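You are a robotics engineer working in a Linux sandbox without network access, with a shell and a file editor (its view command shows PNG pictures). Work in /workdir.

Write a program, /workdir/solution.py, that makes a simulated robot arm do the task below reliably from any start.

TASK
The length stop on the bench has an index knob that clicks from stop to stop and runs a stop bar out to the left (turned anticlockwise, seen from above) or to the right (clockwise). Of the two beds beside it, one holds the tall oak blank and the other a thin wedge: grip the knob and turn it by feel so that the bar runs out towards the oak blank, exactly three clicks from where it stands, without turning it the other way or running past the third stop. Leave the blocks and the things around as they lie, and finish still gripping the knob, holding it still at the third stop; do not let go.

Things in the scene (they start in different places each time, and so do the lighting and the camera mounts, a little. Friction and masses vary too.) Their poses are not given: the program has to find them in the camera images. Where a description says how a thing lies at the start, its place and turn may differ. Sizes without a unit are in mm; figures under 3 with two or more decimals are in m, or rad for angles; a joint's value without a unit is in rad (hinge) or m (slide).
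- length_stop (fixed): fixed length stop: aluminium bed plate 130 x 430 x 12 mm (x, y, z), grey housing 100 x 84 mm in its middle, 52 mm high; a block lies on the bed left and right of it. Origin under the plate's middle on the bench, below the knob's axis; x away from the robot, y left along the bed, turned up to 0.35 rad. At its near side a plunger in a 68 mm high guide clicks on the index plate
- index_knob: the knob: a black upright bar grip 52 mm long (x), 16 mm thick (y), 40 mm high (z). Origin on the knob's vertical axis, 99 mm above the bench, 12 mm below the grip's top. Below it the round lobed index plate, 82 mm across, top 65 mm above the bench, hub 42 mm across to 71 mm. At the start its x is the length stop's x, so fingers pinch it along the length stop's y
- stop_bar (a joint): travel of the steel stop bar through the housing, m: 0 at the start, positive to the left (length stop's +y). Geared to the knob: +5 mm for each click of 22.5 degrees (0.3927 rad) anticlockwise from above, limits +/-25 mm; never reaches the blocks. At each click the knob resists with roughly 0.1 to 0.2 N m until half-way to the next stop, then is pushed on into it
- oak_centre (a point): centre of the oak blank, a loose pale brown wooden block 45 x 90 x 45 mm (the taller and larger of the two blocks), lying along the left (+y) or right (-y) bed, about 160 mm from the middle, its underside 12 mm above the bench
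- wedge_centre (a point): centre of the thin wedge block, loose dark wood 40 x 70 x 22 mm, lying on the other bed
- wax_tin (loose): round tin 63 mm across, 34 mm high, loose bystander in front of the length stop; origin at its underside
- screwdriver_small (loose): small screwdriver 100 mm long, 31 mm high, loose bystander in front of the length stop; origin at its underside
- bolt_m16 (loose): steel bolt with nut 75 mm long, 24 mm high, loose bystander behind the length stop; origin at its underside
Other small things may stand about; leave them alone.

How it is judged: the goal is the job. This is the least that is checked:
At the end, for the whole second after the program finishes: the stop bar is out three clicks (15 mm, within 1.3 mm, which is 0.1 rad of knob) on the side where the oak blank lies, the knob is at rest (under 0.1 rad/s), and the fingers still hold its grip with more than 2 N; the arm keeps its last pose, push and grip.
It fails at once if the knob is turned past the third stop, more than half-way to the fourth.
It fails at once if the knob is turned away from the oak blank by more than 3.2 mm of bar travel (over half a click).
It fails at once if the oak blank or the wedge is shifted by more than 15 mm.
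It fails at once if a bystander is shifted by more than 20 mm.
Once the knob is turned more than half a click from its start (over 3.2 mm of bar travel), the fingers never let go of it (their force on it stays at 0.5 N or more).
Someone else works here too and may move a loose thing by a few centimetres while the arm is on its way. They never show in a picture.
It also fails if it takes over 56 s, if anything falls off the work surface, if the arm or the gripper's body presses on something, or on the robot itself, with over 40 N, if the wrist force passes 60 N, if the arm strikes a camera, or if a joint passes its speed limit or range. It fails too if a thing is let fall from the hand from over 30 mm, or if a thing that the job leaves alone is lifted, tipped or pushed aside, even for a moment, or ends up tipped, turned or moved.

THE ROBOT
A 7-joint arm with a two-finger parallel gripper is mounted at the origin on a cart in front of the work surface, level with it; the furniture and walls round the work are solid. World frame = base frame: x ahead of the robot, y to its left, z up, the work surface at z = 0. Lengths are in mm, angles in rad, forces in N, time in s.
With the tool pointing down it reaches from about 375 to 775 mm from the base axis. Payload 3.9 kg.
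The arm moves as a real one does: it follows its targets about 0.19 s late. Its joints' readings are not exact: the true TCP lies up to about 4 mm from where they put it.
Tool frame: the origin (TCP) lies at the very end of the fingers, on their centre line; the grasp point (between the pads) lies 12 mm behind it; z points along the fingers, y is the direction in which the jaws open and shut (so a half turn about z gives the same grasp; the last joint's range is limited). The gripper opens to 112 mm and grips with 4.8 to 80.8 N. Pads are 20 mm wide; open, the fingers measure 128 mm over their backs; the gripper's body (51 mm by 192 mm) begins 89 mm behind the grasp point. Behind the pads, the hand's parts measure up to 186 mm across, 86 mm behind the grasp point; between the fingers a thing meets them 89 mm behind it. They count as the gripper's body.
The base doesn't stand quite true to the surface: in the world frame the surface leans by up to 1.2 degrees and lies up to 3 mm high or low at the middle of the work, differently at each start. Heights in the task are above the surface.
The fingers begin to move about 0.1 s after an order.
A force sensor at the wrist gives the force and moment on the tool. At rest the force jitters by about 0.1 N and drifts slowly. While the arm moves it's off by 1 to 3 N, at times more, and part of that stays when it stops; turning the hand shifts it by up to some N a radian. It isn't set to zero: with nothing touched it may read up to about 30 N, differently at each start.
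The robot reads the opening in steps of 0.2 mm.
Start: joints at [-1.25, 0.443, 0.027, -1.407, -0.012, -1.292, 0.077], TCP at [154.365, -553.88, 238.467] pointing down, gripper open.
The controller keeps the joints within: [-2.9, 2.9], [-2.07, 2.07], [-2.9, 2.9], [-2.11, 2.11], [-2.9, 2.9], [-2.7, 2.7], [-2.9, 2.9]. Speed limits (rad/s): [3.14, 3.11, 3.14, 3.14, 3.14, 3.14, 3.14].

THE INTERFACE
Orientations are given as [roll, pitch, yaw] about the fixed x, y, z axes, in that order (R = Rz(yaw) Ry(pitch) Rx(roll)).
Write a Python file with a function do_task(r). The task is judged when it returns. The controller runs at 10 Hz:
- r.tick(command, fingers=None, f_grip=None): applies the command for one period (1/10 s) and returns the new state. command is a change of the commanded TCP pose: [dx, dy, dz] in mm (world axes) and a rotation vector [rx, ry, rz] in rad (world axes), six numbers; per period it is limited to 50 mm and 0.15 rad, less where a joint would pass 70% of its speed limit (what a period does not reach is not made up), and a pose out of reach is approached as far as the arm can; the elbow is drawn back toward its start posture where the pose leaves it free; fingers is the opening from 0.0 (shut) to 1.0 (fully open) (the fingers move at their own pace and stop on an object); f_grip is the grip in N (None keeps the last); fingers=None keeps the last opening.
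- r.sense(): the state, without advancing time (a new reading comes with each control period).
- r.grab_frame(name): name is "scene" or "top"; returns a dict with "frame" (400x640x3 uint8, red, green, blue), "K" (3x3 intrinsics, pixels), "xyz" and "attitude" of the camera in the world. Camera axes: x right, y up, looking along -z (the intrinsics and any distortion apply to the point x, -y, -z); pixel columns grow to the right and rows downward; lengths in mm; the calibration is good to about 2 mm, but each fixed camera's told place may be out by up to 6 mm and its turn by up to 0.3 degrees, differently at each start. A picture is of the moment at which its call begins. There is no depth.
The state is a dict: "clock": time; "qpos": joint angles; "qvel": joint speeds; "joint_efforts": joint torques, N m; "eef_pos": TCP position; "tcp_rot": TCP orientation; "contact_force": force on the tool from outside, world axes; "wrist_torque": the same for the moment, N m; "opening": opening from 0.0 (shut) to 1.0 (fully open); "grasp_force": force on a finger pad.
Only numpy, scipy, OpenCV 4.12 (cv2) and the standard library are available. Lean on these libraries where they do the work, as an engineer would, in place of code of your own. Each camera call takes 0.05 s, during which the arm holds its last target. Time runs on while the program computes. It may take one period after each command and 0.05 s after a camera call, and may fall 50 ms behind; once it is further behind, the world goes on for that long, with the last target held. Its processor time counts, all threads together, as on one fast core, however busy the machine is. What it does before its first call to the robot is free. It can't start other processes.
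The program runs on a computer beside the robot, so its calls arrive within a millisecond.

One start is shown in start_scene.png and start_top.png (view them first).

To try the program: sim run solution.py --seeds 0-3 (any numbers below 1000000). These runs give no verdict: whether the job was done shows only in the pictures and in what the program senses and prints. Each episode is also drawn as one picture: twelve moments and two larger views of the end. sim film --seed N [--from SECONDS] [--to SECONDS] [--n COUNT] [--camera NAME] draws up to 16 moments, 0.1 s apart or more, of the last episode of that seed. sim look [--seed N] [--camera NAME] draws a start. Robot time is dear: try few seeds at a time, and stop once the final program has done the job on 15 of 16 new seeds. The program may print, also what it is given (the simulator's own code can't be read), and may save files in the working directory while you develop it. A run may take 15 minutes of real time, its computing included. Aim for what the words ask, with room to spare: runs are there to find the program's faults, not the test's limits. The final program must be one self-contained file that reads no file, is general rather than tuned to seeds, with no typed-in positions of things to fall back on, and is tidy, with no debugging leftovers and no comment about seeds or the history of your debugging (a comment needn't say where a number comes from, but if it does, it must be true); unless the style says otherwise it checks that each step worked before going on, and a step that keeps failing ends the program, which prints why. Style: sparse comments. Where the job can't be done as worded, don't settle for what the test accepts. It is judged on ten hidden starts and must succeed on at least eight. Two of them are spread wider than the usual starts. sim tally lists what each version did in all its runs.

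View /workdir/start_scene.png

View /workdir/start_top.png

```bash
cd /workdir; ls -la; sim --help; sim run --help; sim look --help; nproc
```

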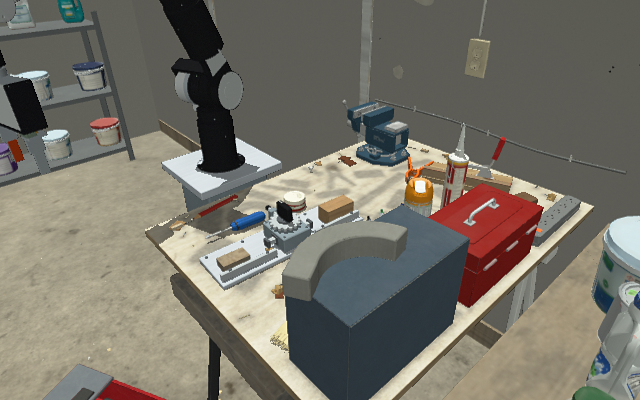

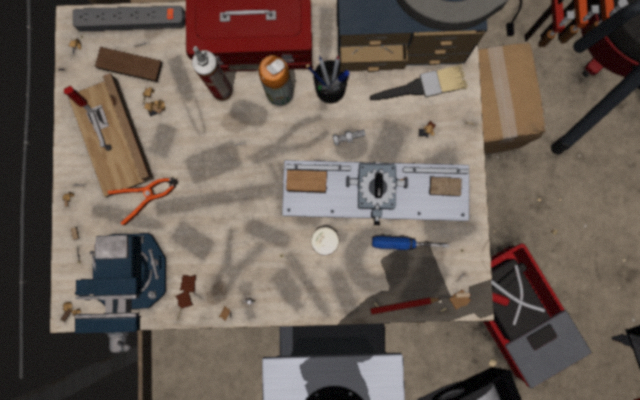

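```text
total 748
drwxr-xr-x  3 agent agent   4096 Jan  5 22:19 .
drwxr-xr-x 23 root  root    4096 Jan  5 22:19 ..
drwxr-xr-x  2 agent agent   4096 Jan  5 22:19 pics
-rw-r--r--  1 agent agent 358204 Jan  1  1970 start_scene.png
-rw-r--r--  1 agent agent 392505 Jan  1  1970 start_top.png
usage: sim [-h] {run,look,film,tally} ...

positional arguments:
  {run,look,film,tally}

options:
  -h, --help            show this help message and exit
usage: sim run [-h] [--seeds SEEDS] [--film] program

positional arguments:
  program

options:
  -h, --help     show this help message and exit
  --seeds SEEDS
  --film
usage: sim look [-h] [--seed SEED] [--camera CAMERA]

options:
  -h, --help       show this help message and exit
  --seed SEED
  --camera CAMERA
4
```

```bash
cd /workdir; mkdir -p data; cat > grab.py <<'E'
import numpy as np, pickle, os, time
def do_task(r):
    d={'s':r.sense(),'top':[r.grab_frame('top') for _ in range(3)],'scene':[r.grab_frame('scene') for _ in range(2)]}
    k='%.2f'%d['top'][0]['xyz'][0]
    pickle.dump(d,open('data/g_%s.pkl'%k,'wb'))
    print(k)
    print(d['s'])
    for c in('top','scene'): print({k:v for k,v in d[c][0].items() if k!='frame'})
E
sim run grab.py --seeds 0-7; ls data pics; sim tally
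```

```text
seed 0: ran (1.55 s)
  peaks (forces smoothed over 0.04 s; joint_speed as a share of its limit): {'wrist_N': 0.02, 'joint_speed': 0.0}
  printed:
    396.24
    {'clock': 0.0, 'qpos': array([-1.25011357,  0.44350597,  0.02752107, -1.40802079, -0.01209908,
           -1.29165384,  0.07703576]), 'qvel': array([-0.00315136, -0.00146985, -0.00285198, -0.00054498,  0.00154992,
            0.00550267,  0.00023623]), 'joint_efforts': array([-1.75106336e-01, -4.05568748e+01, -1.49903755e+00,  1.30520647e+01,
           -7.30253014e-01,  2.09141983e-02,  1.90088566e-02]), 'eef_pos': array([ 154.3317921 , -553.50798125,  237.84161265]), 'tcp_rot': array([-3.14152022e+00,  1.43088947e-03, -1.29893915e+00]), 'contact_force': array([  3.54924682,   6.67104997, -11.16440129]), 'wrist_torque': array([ 0.22684962, -0.01542312,  0.06112251]), 'grasp_force': 0.0, 'opening': 1.0000089206066012}
    {'K': array([[605.7470562 ,   0.        , 321.02625173],
           [  0.        , 605.7470562 , 196.10359569],
           [  0.        ,   0.        ,   1.        ]]), 'xyz': array([ 396.24349125,    4.5221679 , 1399.619841  ]), 'attitude': array([ 0.07755389,  0.00944894, -1.56811984])}
    {'K': array([[424.1608796 ,   0.        , 316.57855766],
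           [  0.        , 424.1608796 , 193.33968373],
           [  0.        ,   0.        ,   1.        ]]), 'xyz': array([1248.69526031, -664.83936731,  637.39862067]), 'attitude': array([1.08022835, 0.01393209, 0.86460805])}
seed 1: ran (1.55 s)
  peaks (forces smoothed over 0.04 s; joint_speed as a share of its limit): {'wrist_N': 0.03, 'joint_speed': 0.0}
  printed:
    418.60
    {'clock': 0.0, 'qpos': array([-1.25011447,  0.44353161,  0.02747418, -1.40804261, -0.01210025,
           -1.29158938,  0.07699064]), 'qvel': array([-0.00282325, -0.00021957,  0.00336978,  0.00196545,  0.00219334,
            0.00332218,  0.00153431]), 'joint_efforts': array([ 5.02884135e-01, -4.08232499e+01, -1.22608583e+00,  1.30345907e+01,
           -6.56783436e-01,  1.13975200e-02,  1.86973668e-02]), 'eef_pos': array([ 154.30985577, -553.52288911,  237.82091241]), 'tcp_rot': array([-3.14153927e+00,  1.41291884e-03, -1.29893675e+00]), 'contact_force': array([ 0.95182212, -6.46708407, -2.88178901]), 'wrist_torque': array([ 0.01792436, -0.01404643,  0.02163438]), 'grasp_force': 0.0, 'opening': 1.0000089206066012}
    {'K': array([[605.7470562 ,   0.        , 321.02625173],
           [  0.        , 605.7470562 , 196.10359569],
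           [  0.        ,   0.        ,   1.        ]]), 'xyz': array([ 418.6022779 ,   10.93701438, 1393.50940241]), 'attitude': array([ 0.03683671, -0.00699601, -1.5899861 ])}
    {'K': array([[424.1608796 ,   0.        , 316.57855766],
           [  0.        , 424.1608796 , 193.33968373],
           [  0.        ,   0.        ,   1.        ]]), 'xyz': array([1275.22581283, -638.61496134,  632.64538751]), 'attitude': array([1.06533807, 0.01024283, 0.85803938])}
seed 2: ran (1.55 s)
  peaks (forces smoothed over 0.04 s; joint_speed as a share of its limit): {'wrist_N': 0.02, 'joint_speed': 0.0}
  printed:
    376.81
    {'clock': 0.0, 'qpos': array([-1.25005424,  0.44352983,  0.02750712, -1.40802298, -0.01211597,
           -1.2915754 ,  0.07700583]), 'qvel': array([ 0.00198826,  0.00127868,  0.00204054, -0.00266907,  0.00160367,
            0.00158659,  0.00031192]), 'joint_efforts': array([-3.31143034e-01, -3.24509654e+01, -1.58331300e+00,  1.30596106e+01,
           -7.37535701e-01,  2.60104111e-02, -3.32176749e-03]), 'eef_pos': array([ 154.36064072, -553.52615788,  237.82843928]), 'tcp_rot': array([-3.14153763e+00,  1.37716629e-03, -1.29885782e+00]), 'contact_force': array([-0.26671445, -2.37607818, -9.60956346]), 'wrist_torque': array([ 0.04357212, -0.14307159,  0.03289984]), 'grasp_force': 0.0, 'opening': 1.0000089206066012}
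    {'K': array([[605.7470562 ,   0.        , 321.02625173],
           [  0.        , 605.7470562 , 196.10359569],
           [  0.        ,   0.        ,   1.        ]]), 'xyz': array([ 376.80755757,  -17.82677053, 1420.07191735]), 'attitude': array([ 0.07812716,  0.01900851, -1.60015704])}
    {'K': array([[424.1608796 ,   0.        , 316.57855766],
           [  0.        , 424.1608796 , 193.33968373],
           [  0.        ,   0.        ,   1.        ]]), 'xyz': array([1241.52852892, -666.98311618,  643.80538587]), 'attitude': array([ 1.05792925, -0.02292966,  0.87613301])}
seed 3: ran (1.55 s)
  peaks (forces smoothed over 0.04 s; joint_speed as a share of its limit): {'wrist_N': 0.01, 'joint_speed': 0.0}
  printed:
    368.98
    {'clock': 0.0, 'qpos': array([-1.25006424,  0.44353135,  0.02749736, -1.40802379, -0.01205582,
           -1.2915975 ,  0.07701307]), 'qvel': array([ 0.00020573,  0.00186585, -0.00096254, -0.00086182, -0.00018061,
           -0.00299578, -0.00035366]), 'joint_efforts': array([-6.63423523e-01, -4.10416772e+01, -1.80465102e+00,  1.29591965e+01,
           -7.70411805e-01, -4.73051564e-05,  2.30389266e-02]), 'eef_pos': array([ 154.36589733, -553.51309727,  237.82504191]), 'tcp_rot': array([-3.14148602e+00,  1.40576999e-03, -1.29890045e+00]), 'contact_force': array([3.18141852, 0.06448995, 0.4480534 ]), 'wrist_torque': array([-0.00505428, -0.04395032,  0.02150039]), 'grasp_force': 0.0, 'opening': 1.0000089206066012}
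    {'K': array([[605.7470562 ,   0.        , 321.02625173],
           [  0.        , 605.7470562 , 196.10359569],
           [  0.        ,   0.        ,   1.        ]]), 'xyz': array([ 368.98497201,   -6.68075453, 1411.62846754]), 'attitude': array([ 0.08079652,  0.00925972, -1.58318006])}
    {'K': array([[424.1608796 ,   0.        , 316.57855766],
           [  0.        , 424.1608796 , 193.33968373],
           [  0.        ,   0.        ,   1.        ]]), 'xyz': array([1240.27681345, -650.11884504,  664.199162  ]), 'attitude': array([ 1.05068335, -0.03647949,  0.87578666])}
seed 4: ran (1.55 s)
  peaks (forces smoothed over 0.04 s; joint_speed as a share of its limit): {'wrist_N': 0.02, 'joint_speed': 0.0}
  printed:
    414.06
    {'clock': 0.0, 'qpos': array([-1.25010539,  0.44353495,  0.02748617, -1.40800636, -0.01209447,
           -1.29160022,  0.07696326]), 'qvel': array([-0.0009478 , -0.00146499, -0.00122999,  0.00101461,  0.00096217,
           -0.00095908,  0.00049536]), 'joint_efforts': array([ 4.03353567e-01, -4.10240961e+01, -1.32345067e+00,  1.29915364e+01,
           -6.89035416e-01,  2.07087990e-02, -8.33169445e-03]), 'eef_pos': array([ 154.32726532, -553.53177306,  237.83167099]), 'tcp_rot': array([-3.14152689e+00,  1.39159602e-03, -1.29889145e+00]), 'contact_force': array([-8.00547795, -0.73986427, -2.38112667]), 'wrist_torque': array([-0.03147501,  0.21577485,  0.07532727]), 'grasp_force': 0.0, 'opening': 1.0000089206066012}
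    {'K': array([[605.7470562 ,   0.        , 321.02625173],
           [  0.        , 605.7470562 , 196.10359569],
           [  0.        ,   0.        ,   1.        ]]), 'xyz': array([ 414.06123337,   12.52446474, 1392.82665878]), 'attitude': array([ 0.06856931, -0.0099598 , -1.6036042 ])}
    {'K': array([[424.1608796 ,   0.        , 316.57855766],
           [  0.        , 424.1608796 , 193.33968373],
           [  0.        ,   0.        ,   1.        ]]), 'xyz': array([1267.67959859, -633.16390646,  662.80704333]), 'attitude': array([1.04210307, 0.00719667, 0.88437568])}
seed 5: ran (1.55 s)
  peaks (forces smoothed over 0.04 s; joint_speed as a share of its limit): {'wrist_N': 0.15, 'joint_speed': 0.0}
  printed:
    372.67
    {'clock': 0.0, 'qpos': array([-1.25007704,  0.44349966,  0.0274919 , -1.40805465, -0.01208251,
           -1.2916395 ,  0.07695623]), 'qvel': array([-0.00163984, -0.0029013 ,  0.00096254, -0.00032935,  0.00154732,
           -0.0037108 , -0.00199253]), 'joint_efforts': array([-2.52240962e-01, -4.03223002e+01, -1.50703445e+00,  1.78791105e+01,
           -7.45202430e-01,  3.37695680e-02,  2.74460063e-02]), 'eef_pos': array([ 154.33820695, -553.49286246,  237.83321731]), 'tcp_rot': array([-3.14151781e+00,  1.44467470e-03, -1.29885362e+00]), 'contact_force': array([ 1.46390472, -7.82369361, -1.55242443]), 'wrist_torque': array([-0.52934608, -0.04729173, -0.24709912]), 'grasp_force': 0.0, 'opening': 1.0000089206066012}
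    {'K': array([[605.7470562 ,   0.        , 321.02625173],
           [  0.        , 605.7470562 , 196.10359569],
           [  0.        ,   0.        ,   1.        ]]), 'xyz': array([ 372.67362115,  -16.57504829, 1417.99486643]), 'attitude': array([ 0.08532302,  0.01490656, -1.59065583])}
    {'K': array([[424.1608796 ,   0.        , 316.57855766],
           [  0.        , 424.1608796 , 193.33968373],
           [  0.        ,   0.        ,   1.        ]]), 'xyz': array([1255.60869846, -640.99644107,  631.52145078]), 'attitude': array([1.08105722, 0.00190892, 0.85468568])}
seed 6: ran (1.55 s)
  peaks (forces smoothed over 0.04 s; joint_speed as a share of its limit): {'wrist_N': 0.02, 'joint_speed': 0.0}
  printed:
    400.19
    {'clock': 0.0, 'qpos': array([-1.25013439,  0.44350486,  0.027478  , -1.40803515, -0.01213135,
           -1.29157714,  0.07699598]), 'qvel': array([ 0.00022571, -0.00167542, -0.00107626,  0.00098916,  0.00088212,
           -0.00072214,  0.00012765]), 'joint_efforts': array([ 3.83524849e-01, -3.25839812e+01, -1.27739016e+00,  1.30372141e+01,
           -7.03598325e-01,  2.56872435e-02,  4.28242804e-03]), 'eef_pos': array([ 154.29406564, -553.53787776,  237.84024073]), 'tcp_rot': array([-3.14156464e+00,  1.36434345e-03, -1.29895007e+00]), 'contact_force': array([-3.42009413,  8.92529897,  0.98109692]), 'wrist_torque': array([ 0.28026059,  0.13413535, -0.24217832]), 'grasp_force': 0.0, 'opening': 1.0000089206066012}
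    {'K': array([[605.7470562 ,   0.        , 321.02625173],
           [  0.        , 605.7470562 , 196.10359569],
           [  0.        ,   0.        ,   1.        ]]), 'xyz': array([ 400.19361626,  -15.86661521, 1423.57201814]), 'attitude': array([ 0.05835131,  0.0066372 , -1.54699628])}
    {'K': array([[424.1608796 ,   0.        , 316.57855766],
           [  0.        , 424.1608796 , 193.33968373],
           [  0.        ,   0.        ,   1.        ]]), 'xyz': array([1275.6570066 , -632.13275528,  656.76646354]), 'attitude': array([1.06558471, 0.02386838, 0.86987221])}
seed 7: ran (1.55 s)
  peaks (forces smoothed over 0.04 s; joint_speed as a share of its limit): {'wrist_N': 0.02, 'joint_speed': 0.0}
  printed:
    383.83
    {'clock': 0.0, 'qpos': array([-1.2500943 ,  0.44353042,  0.02749413, -1.408069  , -0.01208366,
           -1.2916295 ,  0.07699488]), 'qvel': array([ 0.00012578,  0.00025268,  0.00271663, -0.00184113,  0.00113175,
            0.00097538, -0.00120417]), 'joint_efforts': array([-4.98081848e-01, -3.24489494e+01, -1.68723903e+00,  1.30838156e+01,
           -7.66410524e-01,  3.12019589e-03,  2.04798523e-02]), 'eef_pos': array([ 154.32814795, -553.49146264,  237.81018475]), 'tcp_rot': array([-3.14151980e+00,  1.47969557e-03, -1.29890704e+00]), 'contact_force': array([ 1.88520651, -6.25940859,  0.67519947]), 'wrist_torque': array([-0.15366805, -0.04761819, -0.04587401]), 'grasp_force': 0.0, 'opening': 1.0000089206066012}
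    {'K': array([[605.7470562 ,   0.        , 321.02625173],
           [  0.        , 605.7470562 , 196.10359569],
           [  0.        ,   0.        ,   1.        ]]), 'xyz': array([ 383.83359742,   -4.22794641, 1389.60819247]), 'attitude': array([ 0.06923556, -0.01008266, -1.58675229])}
    {'K': array([[424.1608796 ,   0.        , 316.57855766],
           [  0.        , 424.1608796 , 193.33968373],
           [  0.        ,   0.        ,   1.        ]]), 'xyz': array([1228.55747707, -661.40456174,  637.01352007]), 'attitude': array([ 1.07560535, -0.00680489,  0.84953805])}
8 run
data:
g_368.98.pkl
g_372.67.pkl
g_376.81.pkl
g_383.83.pkl
g_396.24.pkl
g_400.19.pkl
g_414.06.pkl
g_418.60.pkl

pics:
version 1, grab.py: 8 runs, on seeds 0-7; peak wrist force 0 N, highest fall 0 mm, largest shift of a thing to be left alone 0 mm
The program as it stands hasn't run.
```

```bash
cd /workdir; cat > v.py <<'E'
import pickle,glob,cv2,numpy as np,os
ks=['396.24','418.60','376.81','368.98','414.06','372.67','400.19','383.83']
D=[pickle.load(open('data/g_%s.pkl'%k,'rb')) for k in ks]
if __name__=='__main__':
  for c in('top','scene'):
    im=np.vstack([np.hstack([D[2*i+j][c][0]['frame'] for j in range(2)]) for i in range(4)])
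    cv2.imwrite(c+'s.png',im[...,::-1])
  print(np.std(D[0]['top'][0]['frame'].astype(float)-D[0]['top'][1]['frame']), D[0]['top'][0].keys())
E
python3 v.py
```

View /workdir/tops.png

View /workdir/scenes.png

```text
2.5575910042579597 dict_keys(['frame', 'K', 'xyz', 'attitude'])
```

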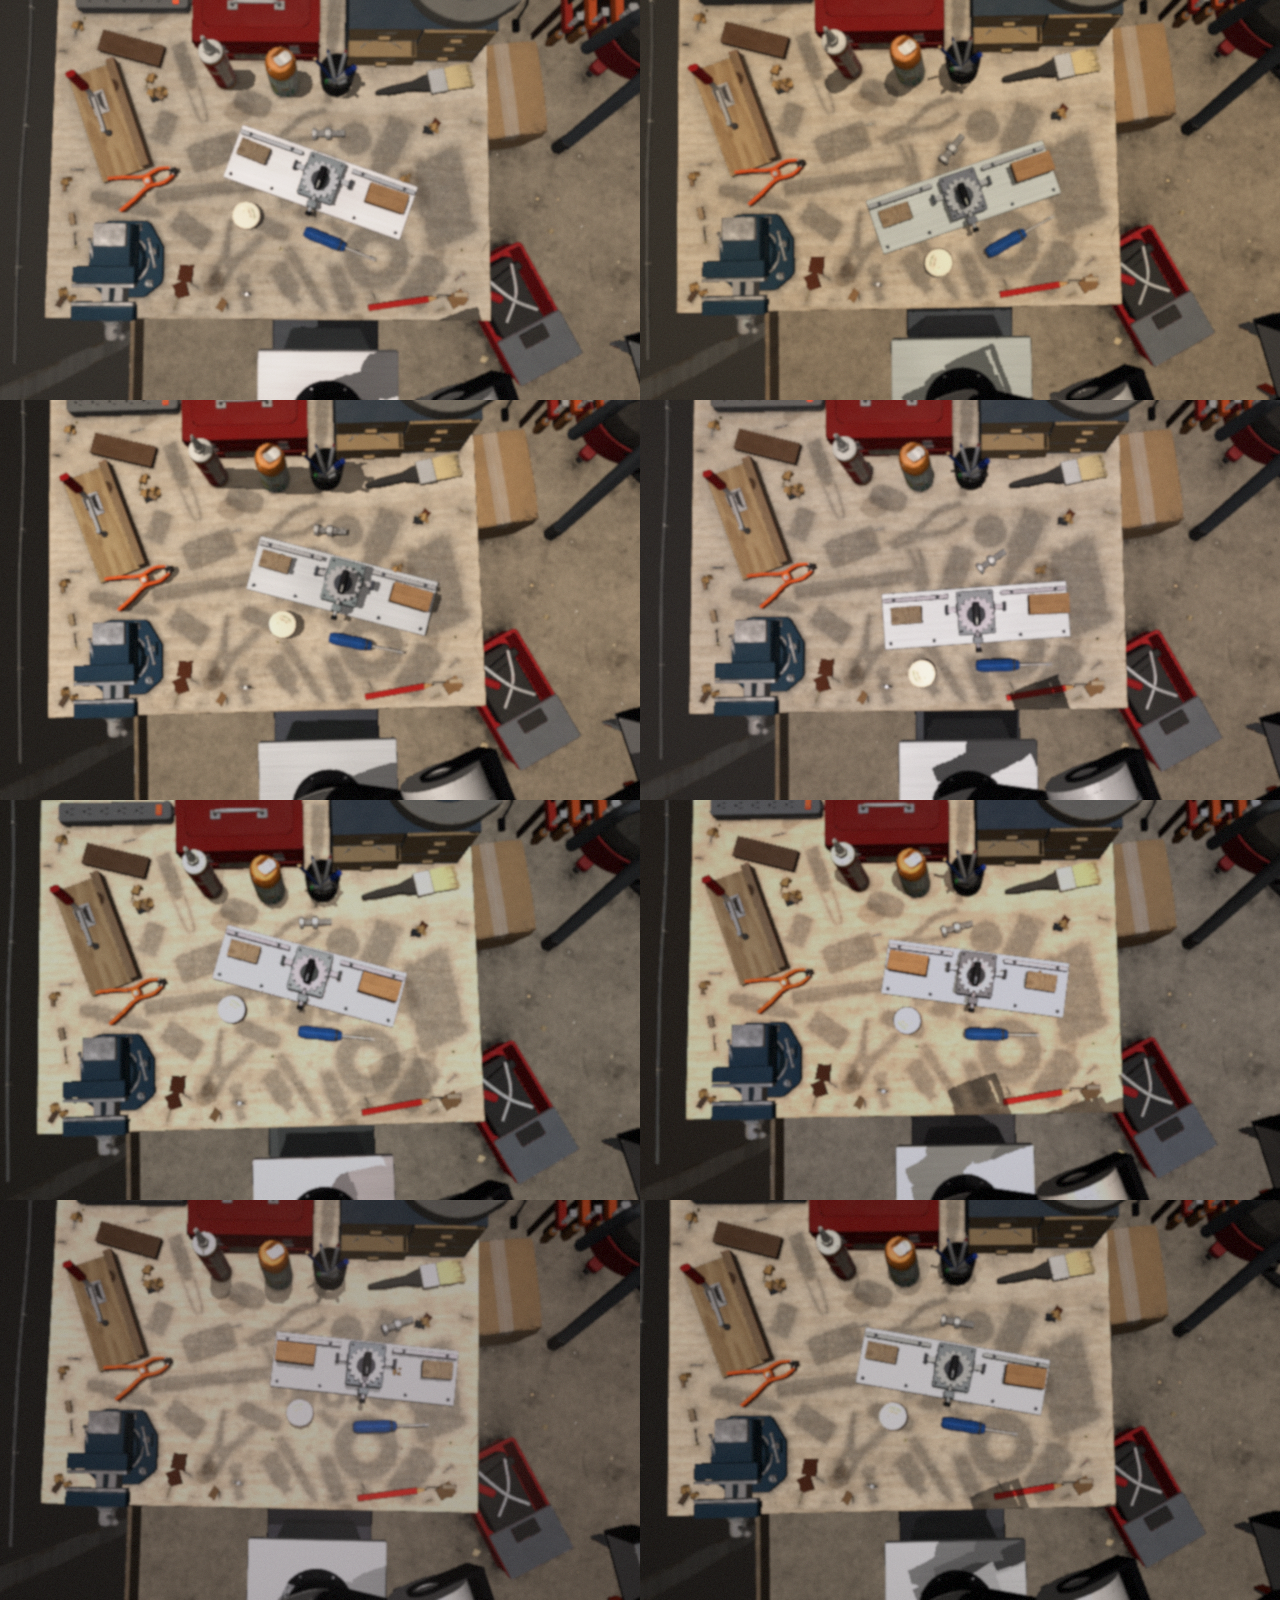

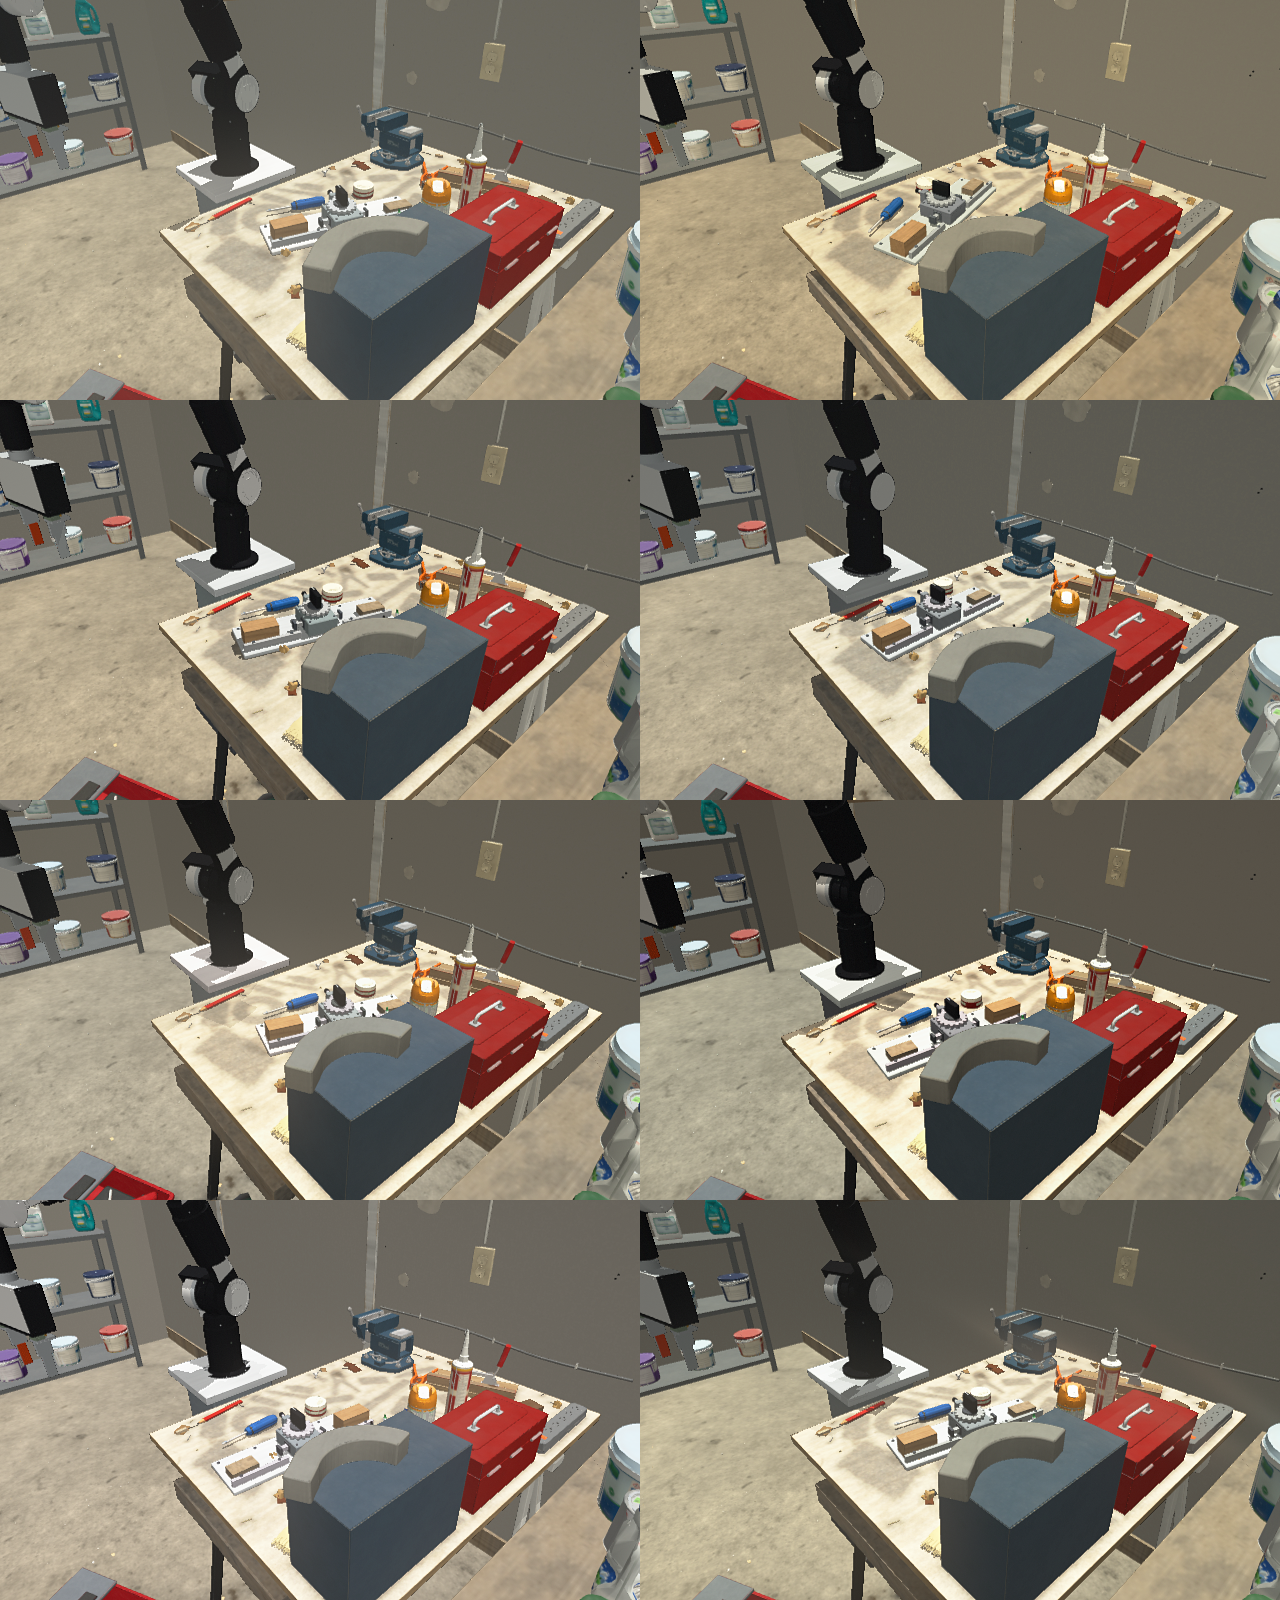

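```bash
cd /workdir; cat > v2.py <<'E'
from v import *
from scipy.spatial.transform import Rotation as Ro
def proj(c,P):
    R=Ro.from_euler('xyz',c['attitude']).as_matrix()
    p=(P-c['xyz'])@R*[1,-1,-1]
    u=p@c['K'].T
    return u[...,:2]/u[...,2:]
out=[];o2=[]
for d in D:
    c=d['top'][0]
    im=np.mean([f['frame'] for f in d['top']],0).astype(np.float32)
    X,Y=np.meshgrid(np.arange(700,340,-.8),np.arange(300,-400,-.8),indexing='ij')
    uv=proj(c,np.stack([X,Y,X*0+12],-1)).astype(np.float32)
    o=cv2.remap(im,uv[...,0],uv[...,1],cv2.INTER_CUBIC);out.append(o)
    o2.append(np.log((o[...,0]+5)/(o[...,2]+5))*300+40)
cv2.imwrite('a.png',np.vstack([np.hstack(out[2*i:2*i+2]) for i in range(4)])[...,::-1])
cv2.imwrite('b.png',np.vstack([np.hstack(o2[2*i:2*i+2]) for i in range(4)]))
E
python3 v2.py
```

View /workdir/a.png

View /workdir/b.png

```text
[ WARN:0@0.625] global loadsave.cpp:1063 imwrite_ Unsupported depth image for selected encoder is fallbacked to CV_8U.
```

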